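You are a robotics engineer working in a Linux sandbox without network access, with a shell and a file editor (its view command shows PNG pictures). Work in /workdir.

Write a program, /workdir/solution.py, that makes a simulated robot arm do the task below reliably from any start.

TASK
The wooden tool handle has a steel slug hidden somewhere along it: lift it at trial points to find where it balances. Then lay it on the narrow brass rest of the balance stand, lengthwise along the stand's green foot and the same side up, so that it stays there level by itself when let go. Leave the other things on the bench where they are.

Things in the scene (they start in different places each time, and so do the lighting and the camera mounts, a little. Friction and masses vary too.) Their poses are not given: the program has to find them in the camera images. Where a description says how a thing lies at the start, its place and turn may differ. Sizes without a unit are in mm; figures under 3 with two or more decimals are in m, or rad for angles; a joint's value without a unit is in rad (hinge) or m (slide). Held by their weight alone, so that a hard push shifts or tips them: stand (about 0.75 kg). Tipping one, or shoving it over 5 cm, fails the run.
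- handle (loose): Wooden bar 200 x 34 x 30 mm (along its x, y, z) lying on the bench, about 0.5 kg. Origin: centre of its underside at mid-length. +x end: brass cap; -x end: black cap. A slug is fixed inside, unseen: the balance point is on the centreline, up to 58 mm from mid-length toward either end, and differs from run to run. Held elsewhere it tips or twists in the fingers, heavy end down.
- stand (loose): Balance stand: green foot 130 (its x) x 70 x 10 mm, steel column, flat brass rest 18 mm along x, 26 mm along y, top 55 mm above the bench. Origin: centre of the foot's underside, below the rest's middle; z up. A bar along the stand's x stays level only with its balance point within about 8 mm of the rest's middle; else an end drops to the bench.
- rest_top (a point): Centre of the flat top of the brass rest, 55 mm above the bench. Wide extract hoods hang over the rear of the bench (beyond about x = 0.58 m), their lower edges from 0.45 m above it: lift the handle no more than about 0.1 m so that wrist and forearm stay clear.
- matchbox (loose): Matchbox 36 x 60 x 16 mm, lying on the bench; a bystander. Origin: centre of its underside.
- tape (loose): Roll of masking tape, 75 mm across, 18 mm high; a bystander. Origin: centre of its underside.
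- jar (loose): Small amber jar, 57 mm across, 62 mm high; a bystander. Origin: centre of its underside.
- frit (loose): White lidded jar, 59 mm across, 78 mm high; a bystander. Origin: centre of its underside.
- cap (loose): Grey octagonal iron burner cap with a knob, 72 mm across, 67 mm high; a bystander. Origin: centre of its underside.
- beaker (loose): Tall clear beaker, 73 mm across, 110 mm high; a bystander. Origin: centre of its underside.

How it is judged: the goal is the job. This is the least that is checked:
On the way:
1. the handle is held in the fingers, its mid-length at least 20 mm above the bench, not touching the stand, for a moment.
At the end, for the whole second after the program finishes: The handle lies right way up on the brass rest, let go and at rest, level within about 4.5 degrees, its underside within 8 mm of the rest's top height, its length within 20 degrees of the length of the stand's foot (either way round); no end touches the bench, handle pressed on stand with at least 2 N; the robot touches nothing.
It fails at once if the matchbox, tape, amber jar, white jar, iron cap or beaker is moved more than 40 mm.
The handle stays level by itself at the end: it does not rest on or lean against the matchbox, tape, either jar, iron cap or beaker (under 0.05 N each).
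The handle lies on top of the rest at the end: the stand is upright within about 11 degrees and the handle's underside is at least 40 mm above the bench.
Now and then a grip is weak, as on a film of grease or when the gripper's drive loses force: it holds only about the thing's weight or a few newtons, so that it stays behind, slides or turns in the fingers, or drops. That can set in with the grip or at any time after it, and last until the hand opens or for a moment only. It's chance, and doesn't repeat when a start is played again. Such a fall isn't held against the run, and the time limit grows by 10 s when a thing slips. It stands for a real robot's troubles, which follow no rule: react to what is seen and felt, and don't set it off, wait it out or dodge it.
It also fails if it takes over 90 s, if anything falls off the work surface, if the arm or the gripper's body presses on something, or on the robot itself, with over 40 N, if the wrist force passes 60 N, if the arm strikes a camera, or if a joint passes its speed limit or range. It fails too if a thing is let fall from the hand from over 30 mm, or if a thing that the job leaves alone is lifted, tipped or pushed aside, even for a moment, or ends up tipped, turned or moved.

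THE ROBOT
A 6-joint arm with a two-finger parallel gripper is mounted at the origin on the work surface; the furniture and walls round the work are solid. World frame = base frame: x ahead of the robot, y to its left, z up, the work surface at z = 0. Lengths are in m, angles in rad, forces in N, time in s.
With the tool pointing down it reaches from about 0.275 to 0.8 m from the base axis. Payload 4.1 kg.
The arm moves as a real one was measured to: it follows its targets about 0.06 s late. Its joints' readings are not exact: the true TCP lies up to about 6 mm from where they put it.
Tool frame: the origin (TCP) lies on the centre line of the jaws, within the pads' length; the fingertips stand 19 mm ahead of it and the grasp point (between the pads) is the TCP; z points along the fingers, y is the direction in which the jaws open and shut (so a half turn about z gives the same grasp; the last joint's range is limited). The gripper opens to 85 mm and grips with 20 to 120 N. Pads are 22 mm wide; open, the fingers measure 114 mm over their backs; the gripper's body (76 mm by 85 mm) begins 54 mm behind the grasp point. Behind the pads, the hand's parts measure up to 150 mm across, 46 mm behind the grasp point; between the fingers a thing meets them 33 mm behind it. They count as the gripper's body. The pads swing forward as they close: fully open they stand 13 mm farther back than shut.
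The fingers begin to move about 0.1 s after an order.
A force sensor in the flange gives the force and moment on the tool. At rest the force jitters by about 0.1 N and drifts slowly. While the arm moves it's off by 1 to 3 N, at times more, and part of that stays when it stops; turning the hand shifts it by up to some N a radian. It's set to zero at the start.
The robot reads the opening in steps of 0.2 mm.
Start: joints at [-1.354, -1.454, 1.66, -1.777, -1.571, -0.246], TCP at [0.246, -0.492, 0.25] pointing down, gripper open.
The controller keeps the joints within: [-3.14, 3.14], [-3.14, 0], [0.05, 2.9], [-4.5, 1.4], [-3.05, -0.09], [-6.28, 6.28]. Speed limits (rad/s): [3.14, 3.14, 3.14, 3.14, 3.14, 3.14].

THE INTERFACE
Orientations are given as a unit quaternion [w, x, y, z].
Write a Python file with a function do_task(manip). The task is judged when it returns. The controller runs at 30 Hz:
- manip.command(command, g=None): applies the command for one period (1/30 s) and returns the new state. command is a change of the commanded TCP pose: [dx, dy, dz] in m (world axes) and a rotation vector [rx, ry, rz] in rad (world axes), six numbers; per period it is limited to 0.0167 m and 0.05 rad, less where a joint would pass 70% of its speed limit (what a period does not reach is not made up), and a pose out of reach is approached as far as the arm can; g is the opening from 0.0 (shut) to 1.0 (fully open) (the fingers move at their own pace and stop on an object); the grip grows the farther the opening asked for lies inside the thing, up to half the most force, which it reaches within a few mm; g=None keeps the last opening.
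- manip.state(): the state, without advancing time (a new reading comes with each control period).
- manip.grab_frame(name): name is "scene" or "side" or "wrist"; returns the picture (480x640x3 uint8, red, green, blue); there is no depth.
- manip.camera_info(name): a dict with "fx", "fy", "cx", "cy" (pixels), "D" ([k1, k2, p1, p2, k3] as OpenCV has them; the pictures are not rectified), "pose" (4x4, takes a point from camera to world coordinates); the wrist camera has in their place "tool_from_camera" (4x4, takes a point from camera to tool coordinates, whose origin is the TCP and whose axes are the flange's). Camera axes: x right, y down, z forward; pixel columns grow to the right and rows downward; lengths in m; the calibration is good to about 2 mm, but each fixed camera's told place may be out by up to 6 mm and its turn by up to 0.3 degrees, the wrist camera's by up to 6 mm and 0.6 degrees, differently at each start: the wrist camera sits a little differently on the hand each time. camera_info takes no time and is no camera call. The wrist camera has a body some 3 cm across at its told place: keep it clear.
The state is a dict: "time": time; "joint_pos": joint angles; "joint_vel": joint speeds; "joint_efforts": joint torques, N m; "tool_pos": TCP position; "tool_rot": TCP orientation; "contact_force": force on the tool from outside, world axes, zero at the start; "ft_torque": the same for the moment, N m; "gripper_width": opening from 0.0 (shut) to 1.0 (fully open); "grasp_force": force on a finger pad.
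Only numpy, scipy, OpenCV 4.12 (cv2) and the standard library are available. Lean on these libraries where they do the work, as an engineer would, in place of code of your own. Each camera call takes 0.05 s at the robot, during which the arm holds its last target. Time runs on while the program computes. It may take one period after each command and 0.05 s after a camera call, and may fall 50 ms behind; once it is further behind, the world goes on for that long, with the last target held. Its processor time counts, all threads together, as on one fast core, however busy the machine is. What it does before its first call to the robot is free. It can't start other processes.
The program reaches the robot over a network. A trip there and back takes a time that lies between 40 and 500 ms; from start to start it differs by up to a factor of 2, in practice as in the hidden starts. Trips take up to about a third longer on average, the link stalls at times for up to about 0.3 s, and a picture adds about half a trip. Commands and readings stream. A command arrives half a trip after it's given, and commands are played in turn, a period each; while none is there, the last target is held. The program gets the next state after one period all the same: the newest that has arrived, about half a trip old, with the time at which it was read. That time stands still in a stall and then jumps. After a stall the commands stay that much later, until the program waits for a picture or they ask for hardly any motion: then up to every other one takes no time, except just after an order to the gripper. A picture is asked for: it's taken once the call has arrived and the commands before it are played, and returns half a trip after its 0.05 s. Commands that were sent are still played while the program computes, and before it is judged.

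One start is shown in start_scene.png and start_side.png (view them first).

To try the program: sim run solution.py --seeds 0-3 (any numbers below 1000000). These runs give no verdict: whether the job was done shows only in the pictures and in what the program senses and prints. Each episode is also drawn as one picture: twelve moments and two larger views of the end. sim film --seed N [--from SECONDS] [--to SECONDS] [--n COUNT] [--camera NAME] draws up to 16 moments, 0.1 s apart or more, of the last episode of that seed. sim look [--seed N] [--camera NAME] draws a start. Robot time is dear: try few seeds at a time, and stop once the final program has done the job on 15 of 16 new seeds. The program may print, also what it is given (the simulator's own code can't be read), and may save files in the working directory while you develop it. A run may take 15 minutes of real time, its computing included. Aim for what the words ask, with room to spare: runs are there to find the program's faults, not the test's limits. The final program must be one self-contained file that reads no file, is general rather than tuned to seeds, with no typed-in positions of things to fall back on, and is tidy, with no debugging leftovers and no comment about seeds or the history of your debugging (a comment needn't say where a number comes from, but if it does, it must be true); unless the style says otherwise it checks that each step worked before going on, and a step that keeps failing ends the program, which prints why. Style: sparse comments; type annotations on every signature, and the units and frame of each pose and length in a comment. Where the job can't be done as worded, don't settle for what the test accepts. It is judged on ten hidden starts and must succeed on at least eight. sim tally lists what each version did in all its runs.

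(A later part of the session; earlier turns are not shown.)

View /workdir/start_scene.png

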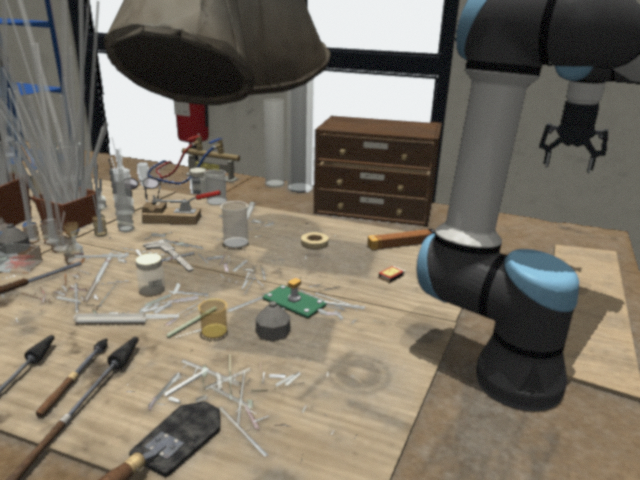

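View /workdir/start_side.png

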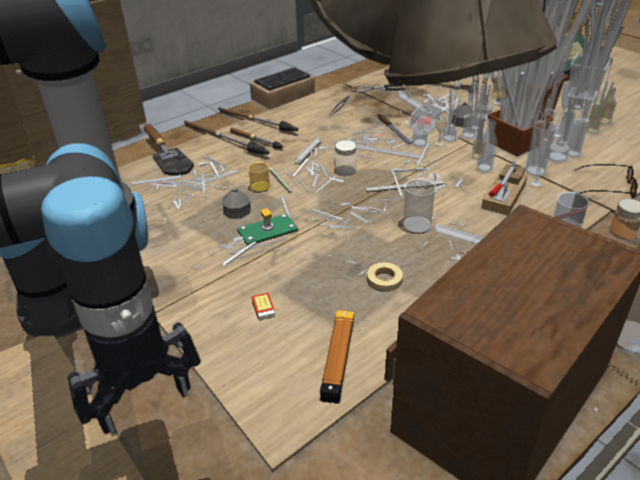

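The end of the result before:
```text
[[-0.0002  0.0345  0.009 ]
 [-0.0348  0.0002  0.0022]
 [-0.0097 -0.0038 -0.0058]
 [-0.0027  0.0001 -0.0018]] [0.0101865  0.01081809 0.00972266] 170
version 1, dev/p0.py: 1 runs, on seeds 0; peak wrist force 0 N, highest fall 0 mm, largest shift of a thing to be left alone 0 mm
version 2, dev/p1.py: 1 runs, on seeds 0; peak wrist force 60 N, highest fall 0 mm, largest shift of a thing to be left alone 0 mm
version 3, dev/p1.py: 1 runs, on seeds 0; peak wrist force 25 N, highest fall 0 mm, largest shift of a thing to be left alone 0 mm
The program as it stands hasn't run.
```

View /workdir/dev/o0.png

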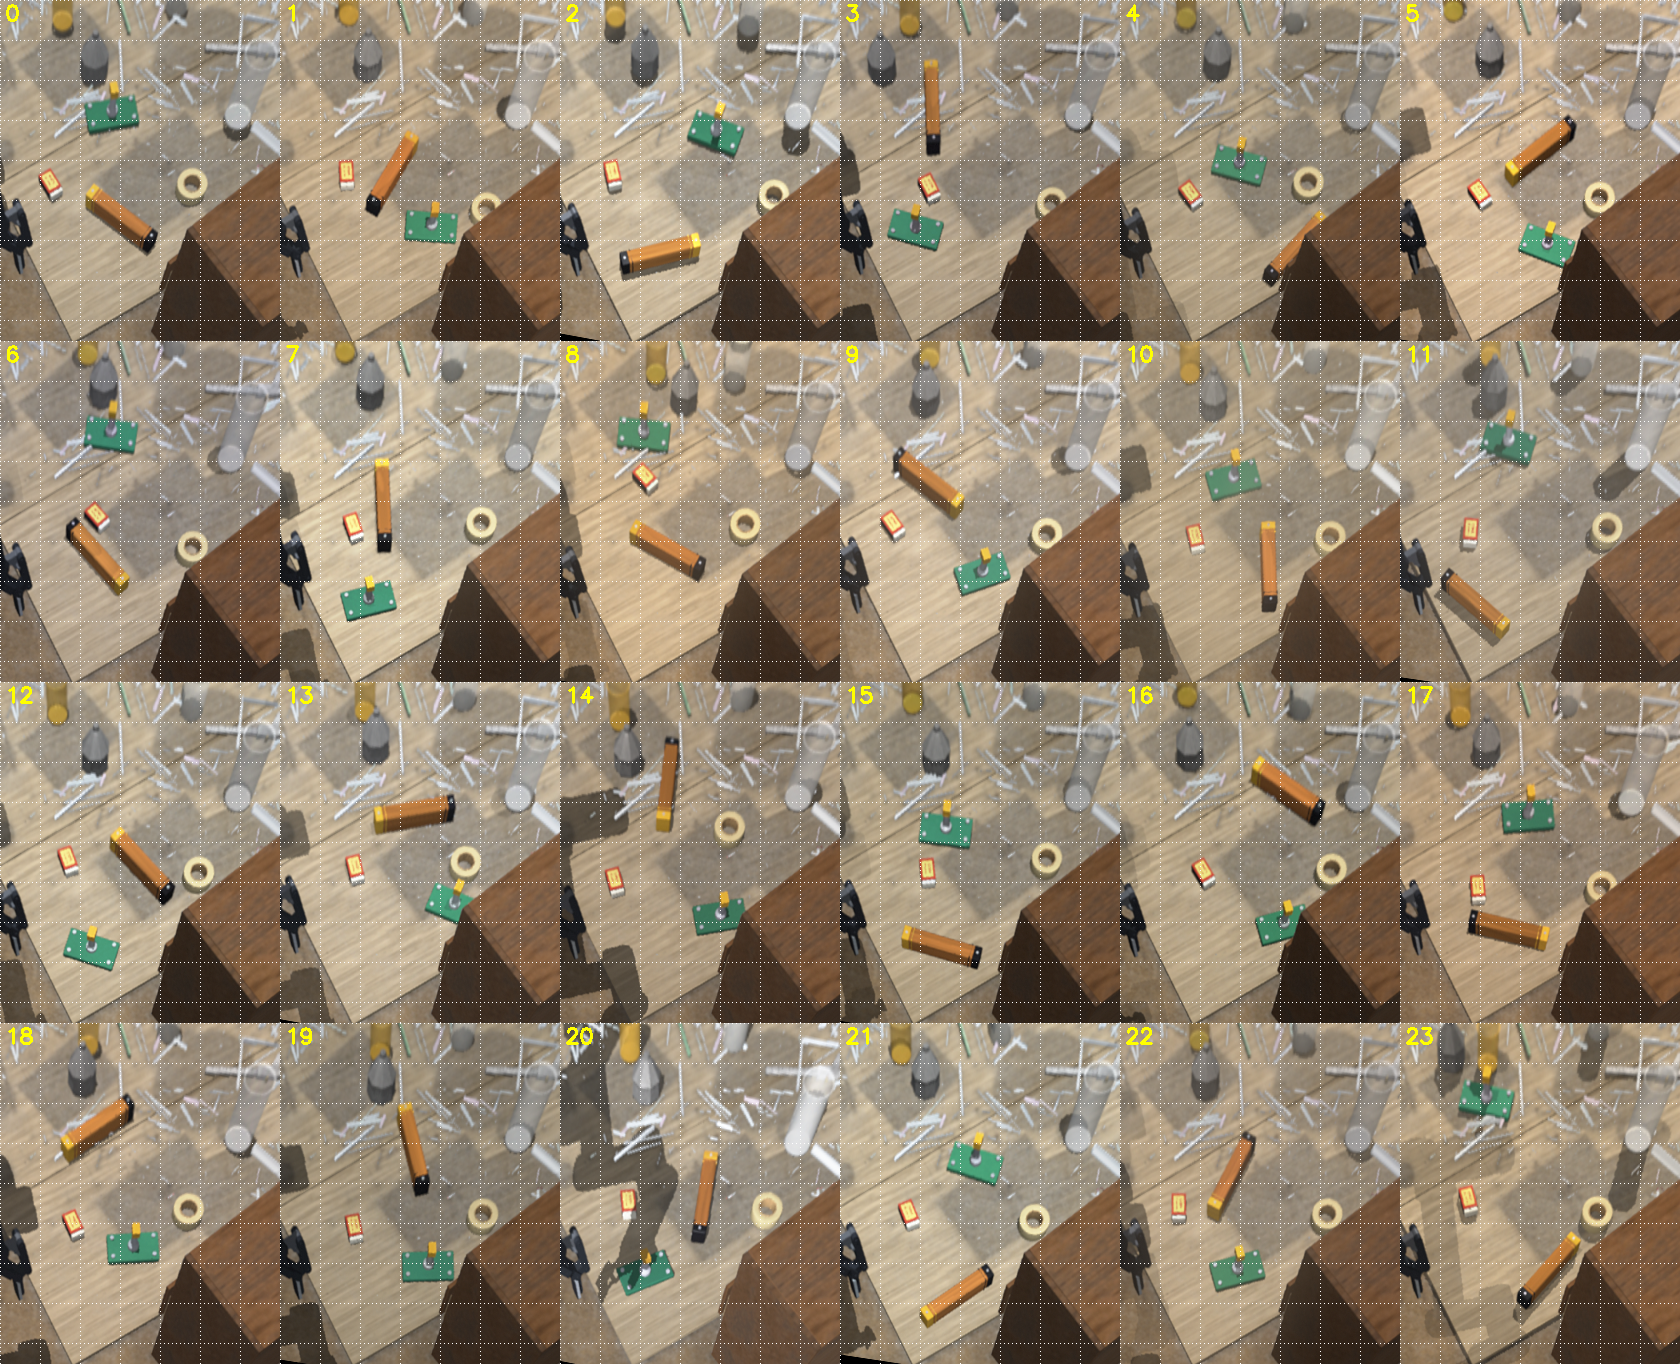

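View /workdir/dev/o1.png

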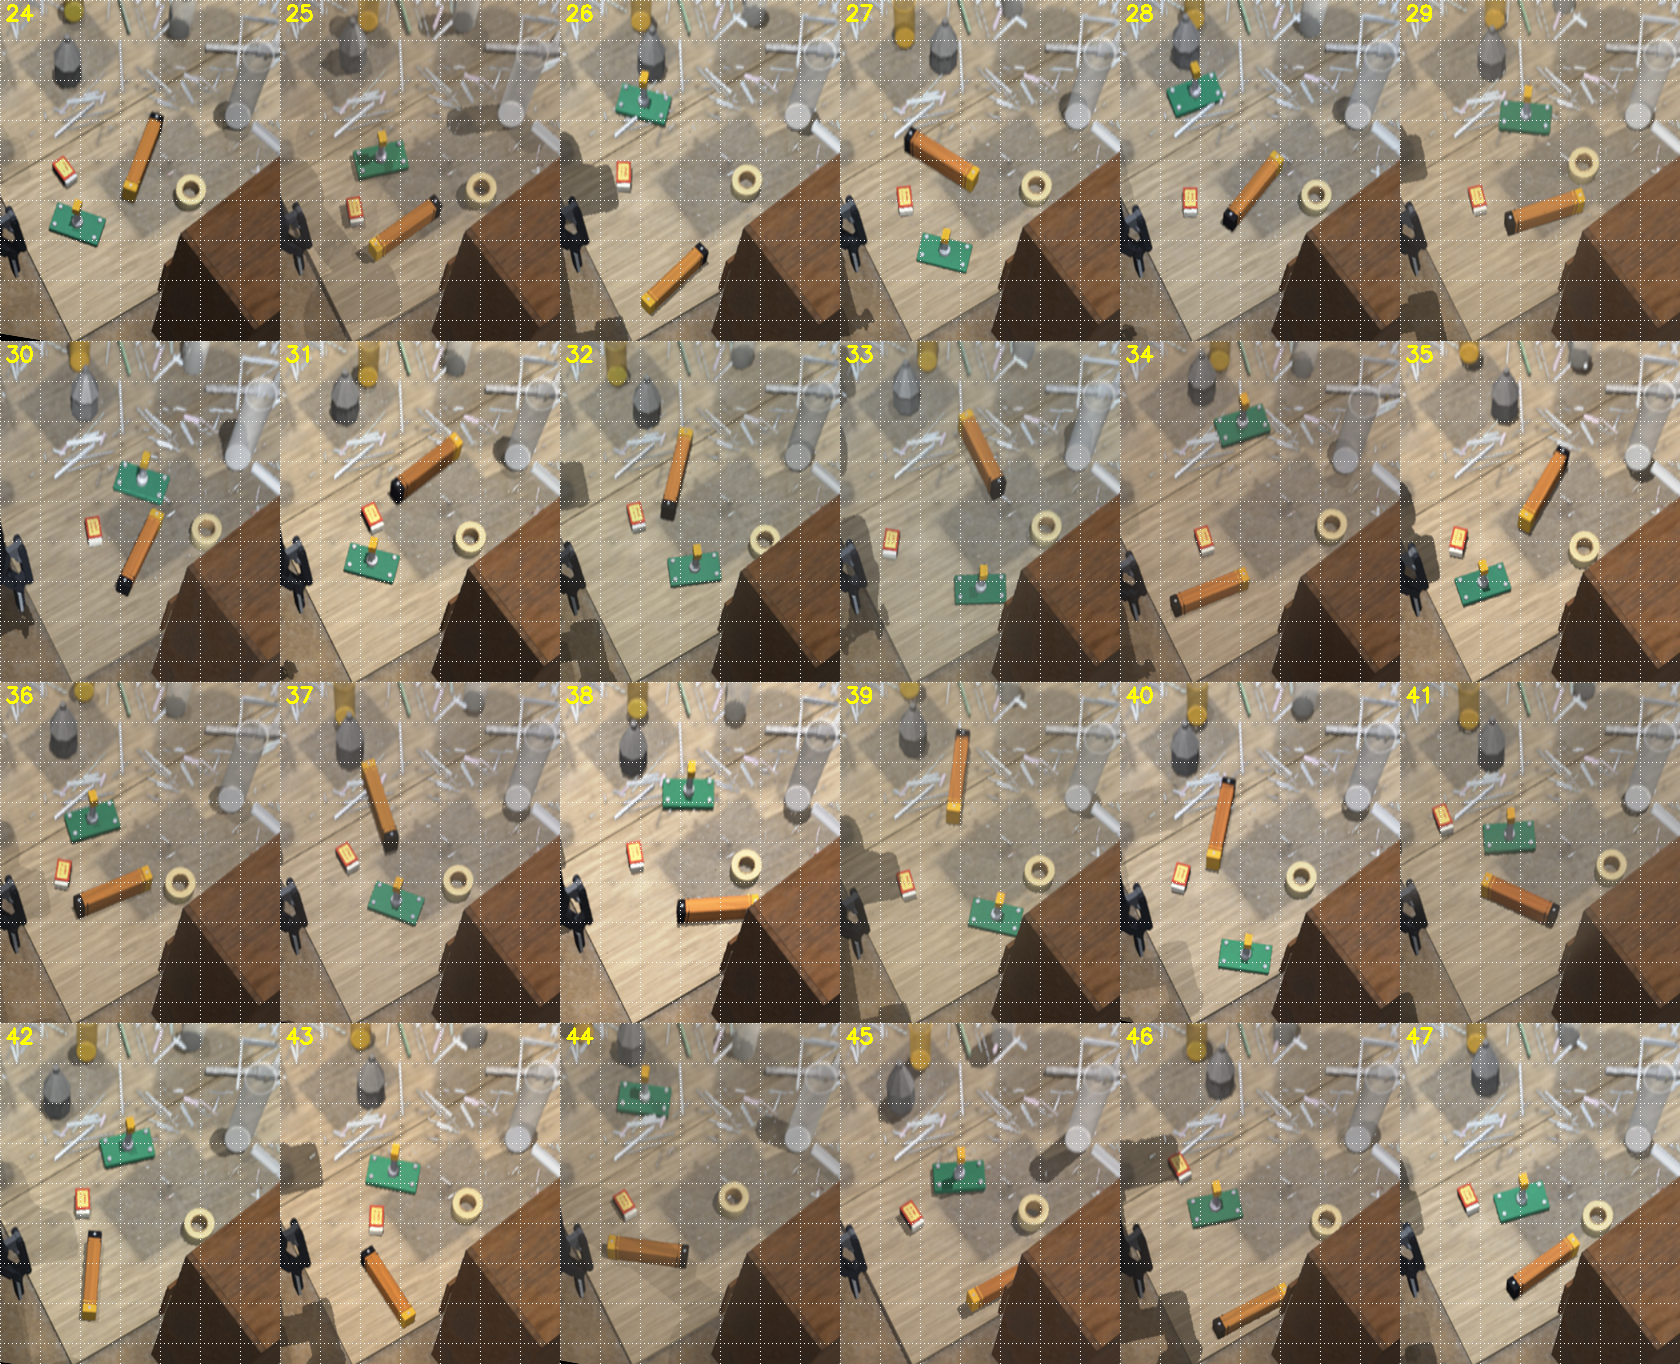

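```bash
cd /workdir; cat > dev/vis.py <<'E'
from __future__ import annotations

from dataclasses import dataclass
from functools import cached_property
from typing import Any

import cv2
import numpy as np
from scipy.optimize import least_squares
from scipy.spatial.transform import Rotation

Array = np.ndarray
SEARCH_X, SEARCH_Y, CELL = (0.2, 0.85), (-0.5, 0.45), 0.004


@dataclass
class View:
    image: Array
    info: dict[str, Any]
    camera: Array
    tool: Array | None = None

    def project(self, points: Array) -> Array:
        local = (points - self.camera[:3, 3]) @ self.camera[:3, :3]
        flat = local[..., :2] / np.maximum(local[..., 2:], 1e-3)
        radius2 = np.minimum((flat ** 2).sum(-1, keepdims=True), 4.0)
        flat = flat * (1 + self.info["D"][0] * radius2 + self.info["D"][1] * radius2 ** 2)
        return flat * [self.info["fx"], self.info["fy"]] + [self.info["cx"], self.info["cy"]]

    def on_plane(self, pixel: Array, height: float) -> Array:
        i = self.info
        matrix = np.array([[i["fx"], 0, i["cx"]], [0, i["fy"], i["cy"]], [0, 0, 1]])
        flat = cv2.undistortPoints(np.array([[pixel]], float), matrix, np.asarray(i["D"], float))
        ray = self.camera[:3, :3] @ np.append(flat.ravel(), 1)
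        return self.camera[:3, 3] + ray * (height - self.camera[2, 3]) / ray[2]

    def from_above(self, layer: Array, height: float) -> Array:
        pixels = self.project(np.dstack([GRID, np.full(GRID.shape[:2], height)])).astype(np.float32)
        return cv2.remap(layer.astype(np.float32), pixels, None, cv2.INTER_LINEAR)

    @cached_property
    def colour(self) -> tuple[Array, Array, Array]:
        red, green, blue = cv2.split(np.log(cv2.GaussianBlur(self.image.astype(np.float32), (0, 0), 0.8) + 6))
        bench = (self.from_above(np.ones_like(red), 0) > 0.99) & (self.from_above(green, 0) > np.log(50))
        layers = (red - green, green - blue, green)
        return tuple(layer - np.median(self.from_above(layer, 0)[bench]) for layer in layers)

GRID = np.dstack(np.meshgrid(np.arange(*SEARCH_X, CELL), np.arange(*SEARCH_Y, CELL)))
E
cat > dev/t1.py <<'E'
import sys;sys.path.insert(0,'dev')
from vis import *
import pickle
cams=pickle.load(open('dev/lookcams.pkl','rb'))
rows=[]
def show(v):
    a,b,l=v.colour
    f=lambda x,s:cv2.applyColorMap(np.clip(128+x*s,0,255).astype(np.uint8),cv2.COLORMAP_TURBO)
    return [v.image[...,::-1],f(a,250),f(b,200)]
for c,s in(('side',45),('scene',45),('side',20)):
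    rows.append(np.hstack(show(View(cv2.imread(f'dev/looks/{c}_{s}.png')[...,::-1],cams[c,s],cams[c,s]['pose']))))
d=pickle.load(open('dev/p1.pkl','rb'))
for k in(2,4):
    t,n,im,s=d['pics'][k];q=s['tool_rot'];T=np.eye(4);T[:3,:3]=Rotation.from_quat(q,scalar_first=True).as_matrix();T[:3,3]=s['tool_pos']
    rows.append(np.hstack(show(View(im,d['info']['wrist'],T@d['info']['wrist']['tool_from_camera']))))
cv2.imwrite('dev/o.png',np.vstack(rows))
E
python3 dev/t1.py
```

View /workdir/dev/o.png

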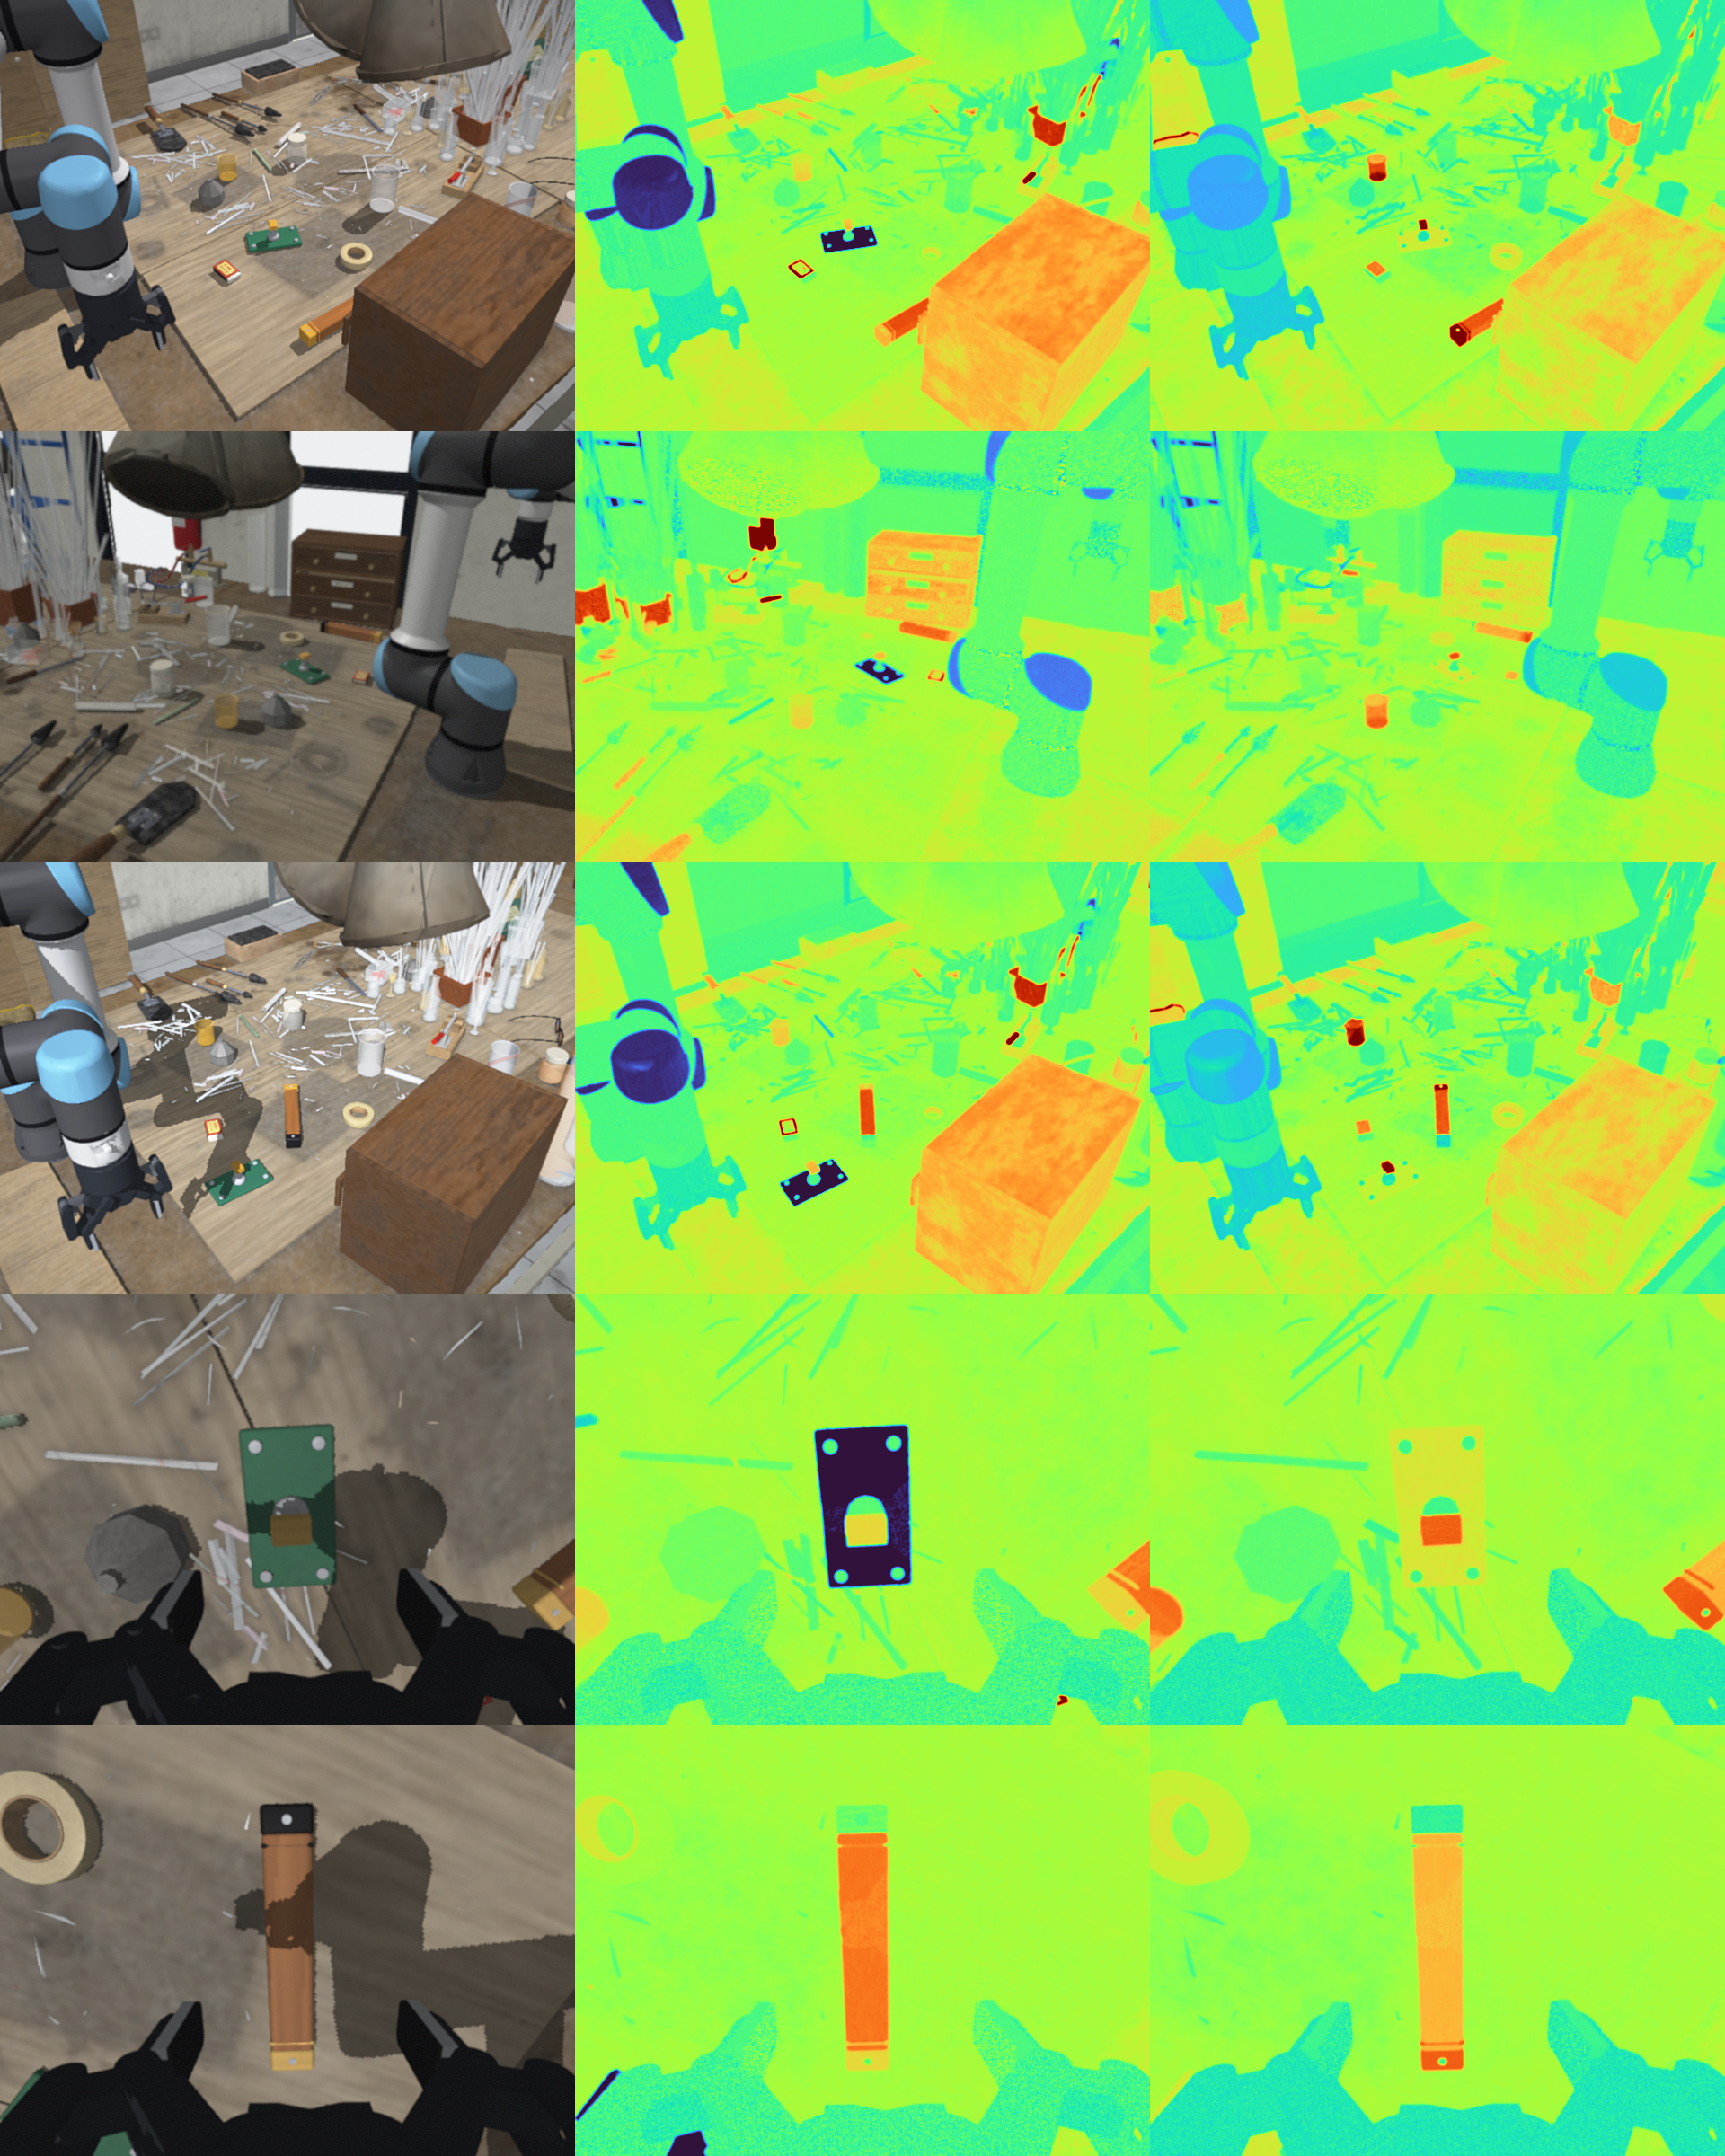

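```bash
cd /workdir; cat >> dev/vis.py <<'E'

def ramp(x, low, high): return np.clip((x-low)/(high-low),0,1)
def wood(v):
    a,b,_=v.colour
    return ramp(a+b,.2,.5)*ramp(a,.04,.1)
def green(v):
    a,b,_=v.colour
    return ramp(-a,.2,.4)*ramp(b,-.25,-.15)

def box_kernel(length,width,yaw,shift=0.):
    half=int(np.hypot(length/2,abs(shift)+width/2)/CELL)+1
    x,y=np.meshgrid(*[np.arange(-half,half+1)*CELL]*2)
    u,v=x*np.cos(yaw)+y*np.sin(yaw),y*np.cos(yaw)-x*np.sin(yaw)-shift
    k=ramp(length/2-abs(u),-CELL/2,CELL/2)*ramp(width/2-abs(v),-CELL/2,CELL/2)
    return (k/k.sum()).astype(np.float32)

def search(views,feature,length,width,height):
    plan=np.mean([v.from_above(feature(v),height) for v in views],0)
    best=(-1,)
    for yaw in np.radians(np.arange(-90,90,5)):
        inside=cv2.filter2D(plan,-1,box_kernel(length,width,yaw))
        flank=[cv2.filter2D(plan,-1,box_kernel(length,.016,yaw,s*(width/2+.022))) for s in(-1,1)]
        sc=inside-np.maximum(*flank)
        _,m,_,(c,r)=cv2.minMaxLoc(sc)
        if m>best[0]: best=(m,*GRID[r,c],yaw)
    return best

def spots(layer,radius,contrast):
    ring=np.zeros((2*radius+1,)*2,np.uint8); cv2.circle(ring,(radius,radius),radius,1)
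    rise=layer-cv2.dilate(layer,ring)
    n,lab,st,_=cv2.connectedComponentsWithStats((rise>contrast).astype(np.uint8))
    out=[]
    for i in range(1,n):
        x,y,w,h,area=st[i]
        if area<12: continue
        m=cv2.moments((rise[y:y+h,x:x+w]-contrast)*(lab[y:y+h,x:x+w]==i))
        out.append((x+m['m10']/m['m00'],y+m['m01']/m['m00'],area,rise[y:y+h,x:x+w].max()))
    return out
E
cat > dev/t2.py <<'E'
import sys;sys.path.insert(0,'dev')
from vis import *
import pickle,time
np.set_printoptions(precision=4,suppress=True,linewidth=150)
cams=pickle.load(open('dev/lookcams.pkl','rb'))
outs=[]
for s in range(48):
    vs=[View(cv2.imread(f'dev/looks/{c}_{s}.png')[...,::-1],cams[c,s],cams[c,s]['pose']) for c in('side','scene')]
    t=time.time();h=search(vs,wood,.18,.034,.018);g=search(vs,green,.13,.07,.008)
    print(s,np.array(h),np.array(g),round(time.time()-t,2))
    o=np.ascontiguousarray(vs[0].image[...,::-1])
    for r,L,z in((h,.1,.03),(g,.065,.01)):
        e=np.array([np.cos(r[3]),np.sin(r[3]),0])*L;c=np.array([r[1],r[2],z])
        p=vs[0].project(np.array([c-e,c+e])).round().astype(int);cv2.line(o,p[0],p[1],(255,0,255),2)
    outs.append(o[170:420,190:430])
cv2.imwrite('dev/o.png',np.vstack([np.hstack(outs[i:i+8]) for i in range(0,48,8)]))
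d=pickle.load(open('dev/p1.pkl','rb'))
for k in range(5):
    t,n,im,s=d['pics'][k];q=s['tool_rot'];T=np.eye(4);T[:3,:3]=Rotation.from_quat(q,scalar_first=True).as_matrix();T[:3,3]=s['tool_pos']
    v=View(im,d['info']['wrist'],T@d['info']['wrist']['tool_from_camera'])
    a,b,l=v.colour
    print(t)
    for nm,L,r,c,z in(('screw',a,12,.25,.011),('brass',-b,9,.2,.03),('black',l,9,.7,.03)):
        for p in spots(L,r,c): print('  ',nm,np.array(p),v.on_plane(p[:2],z))
E
python3 dev/t2.py
```

View /workdir/dev/o.png

```text
0 [ 0.9122  0.492  -0.148  -0.6981] [0.7346 0.476  0.12   0.1745] 0.86
1 [ 0.6357  0.476  -0.028   1.0472] [ 0.7788  0.568  -0.16   -0.0873] 0.85
2 [ 0.5613  0.46   -0.232   0.2618] [ 0.738   0.584   0.072  -0.3491] 0.84
3 [ 0.8416  0.424   0.136  -1.5708] [ 0.5576  0.388  -0.172  -0.2618] 0.91
4 [ 0.5262  0.644  -0.212   0.8727] [ 0.7475  0.492  -0.008  -0.2618] 0.85
5 [0.7264 0.548  0.024  0.6981] [ 0.7658  0.56   -0.208  -0.4363] 0.89
6 [ 0.8711  0.452  -0.164  -0.8727] [ 0.747   0.472   0.172  -0.1745] 0.86
7 [ 0.811   0.452  -0.008  -1.4835] [ 0.4485  0.42   -0.248   0.2618] 0.89
8 [ 0.8503  0.452  -0.124  -0.5236] [ 0.7373  0.404   0.172  -0.0873] 0.83
9 [ 0.8629  0.432   0.024  -0.6981] [ 0.7371  0.548  -0.176   0.3491] 0.82
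10 [ 0.7644  0.56   -0.156  -1.4835] [0.7214 0.48   0.06   0.2618] 0.74
11 [ 0.4919  0.396  -0.268  -0.6981] [ 0.6976  0.468   0.148  -0.3491] 0.69
12 [ 0.9226  0.54   -0.056  -0.7854] [ 0.4562  0.428  -0.264  -0.2618] 0.68
13 [0.8592 0.532  0.064  0.1745] [ 0.681   0.616  -0.148  -0.4363] 0.55
14 [0.7552 0.464  0.112  1.4835] [ 0.651   0.592  -0.184   0.1745] 0.62
15 [ 0.5809  0.444  -0.268  -0.2618] [ 0.7857  0.46    0.032  -0.1745] 0.65
16 [ 0.9018  0.612   0.12   -0.6109] [ 0.7029  0.596  -0.2     0.3491] 0.74
17 [ 0.8047  0.484  -0.228  -0.2618] [0.7653 0.516  0.072  0.0873] 0.85
18 [0.8897 0.432  0.124  0.6109] [ 0.7538  0.528  -0.156   0.0873] 0.87
19 [ 0.9154  0.52    0.092  -1.309 ] [ 0.7582  0.564  -0.204   0.    ] 0.78
20 [ 0.6451  0.548  -0.036   1.3963] [ 0.4677  0.412  -0.22    0.4363] 0.7
21 [ 0.5656  0.484  -0.288   0.6981] [ 0.7868  0.536   0.052  -0.3491] 0.82
22 [ 0.7208  0.464  -0.004   1.1345] [ 0.6494  0.492  -0.212   0.2618] 0.87
23 [ 0.5603  0.564  -0.216   0.9599] [ 0.7365  0.412   0.212  -0.1745] 0.7
24 [ 0.6561  0.54   -0.016   1.309 ] [ 0.6189  0.392  -0.156  -0.3491] 0.53
25 [ 0.6063  0.5    -0.172   0.6109] [0.7533 0.448  0.004  0.1745] 0.54
26 [ 0.5526  0.48   -0.308   0.7854] [ 0.787   0.404   0.14   -0.2618] 0.54
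27 [ 0.9116  0.464  -0.016  -0.6109] [ 0.6574  0.46   -0.228  -0.2618] 0.53
28 [ 0.6414  0.536  -0.068   0.8727] [0.7575 0.384  0.168  0.3491] 0.68
29 [ 0.7674  0.56   -0.128   0.2618] [ 0.7362  0.508   0.112  -0.0873] 0.68
30 [ 0.5466  0.54   -0.12    1.2217] [ 0.7574  0.552   0.048  -0.3491] 0.76
31 [0.7472 0.576  0.08   0.6981] [ 0.6453  0.428  -0.152  -0.2618] 0.53
32 [0.7501 0.484  0.068  1.309 ] [ 0.7572  0.532  -0.164   0.0873] 0.76
33 [ 0.9185  0.544   0.116  -1.1345] [ 0.6845  0.548  -0.216   0.    ] 0.72
34 [ 0.5787  0.432  -0.224   0.3491] [0.705  0.5    0.192  0.2618] 0.53
35 [0.6436 0.544  0.02   1.0472] [ 0.5263  0.408  -0.204   0.3491] 0.52
36 [ 0.7635  0.488  -0.124   0.3491] [0.7899 0.424  0.056  0.2618] 0.57
37 [ 0.8469  0.444   0.096  -1.2217] [ 0.7124  0.484  -0.148  -0.3491] 0.8
38 [ 0.8098  0.6    -0.168   0.0873] [0.7592 0.516  0.128  0.    ] 0.84
39 [0.7726 0.488  0.136  1.4835] [ 0.7232  0.584  -0.184  -0.2618] 0.82
40 [0.7747 0.44   0.028  1.3963] [ 0.6831  0.512  -0.284  -0.1745] 0.75
41 [ 0.9479  0.488  -0.148  -0.4363] [0.7496 0.468  0.016  0.0873] 0.57
42 [ 0.5602  0.428  -0.256   1.4835] [0.7867 0.512  0.092  0.1745] 0.76
43 [ 0.6741  0.476  -0.28   -1.0472] [ 0.7574  0.476   0.028  -0.1745] 0.9
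44 [ 0.7126  0.416  -0.176  -0.1745] [ 0.7527  0.408   0.212  -0.0873] 0.92
45 [ 0.5184  0.588  -0.252   0.6981] [0.7352 0.488  0.02   0.0873] 0.88
46 [ 0.6298  0.54   -0.32    0.5236] [ 0.7155  0.432  -0.06    0.1745] 0.84
47 [ 0.6587  0.56   -0.2     0.6109] [ 0.7735  0.5    -0.04    0.2618] 0.86
h1
   brass [467.6373 256.6681  35.       0.5309] [ 0.4322 -0.0919  0.03  ]
   black [189.1365 263.0757  24.       1.5866] [ 0.5805 -0.1978  0.03  ]
   black [625.4779 455.2816  14.       1.2433] [0.4157 0.1291 0.03  ]
s1
   screw [38.6894  0.5039 18.      0.6511] [ 0.3588 -0.0725  0.011 ]
   screw [364.0969 168.4798  23.       0.4418] [0.428  0.1371 0.011 ]
   screw [293.6499 172.4056  22.       0.4421] [0.4375 0.0914 0.011 ]
   screw [367.1432 311.0499  15.       0.4369] [0.5298 0.158  0.011 ]
   screw [304.8034 314.3323  16.       0.4242] [0.5393 0.1128 0.011 ]
s2
   screw [354.2104 166.0393  23.       0.4444] [0.5325 0.1096 0.011 ]
   screw [283.6199 170.1313  24.       0.4442] [0.523  0.1553 0.011 ]
   screw [358.4673 309.4499  23.       0.4299] [0.4305 0.0886 0.011 ]
   screw [295.8604 312.7117  20.       0.4371] [0.421  0.1339 0.011 ]
   screw [542.348  452.6038  56.       0.6212] [ 0.3207 -0.0905  0.011 ]
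   brass [617.9455 354.5655  39.       0.5302] [ 0.4316 -0.0991  0.03  ]
   black [625.3549 455.0466  13.       1.3074] [ 0.3447 -0.1408  0.03  ]
s3
   screw [365.4612 340.0538  16.       0.3986] [0.4296 0.0877 0.011 ]
   screw [291.5087 343.8247  14.       0.4324] [0.4199 0.1337 0.011 ]
h0
   brass [325.1037 373.4334  31.       0.521 ] [ 0.4268 -0.0943  0.03  ]
   black [318.7834 104.9738  12.       1.3878] [ 0.5745 -0.2002  0.03  ]
```

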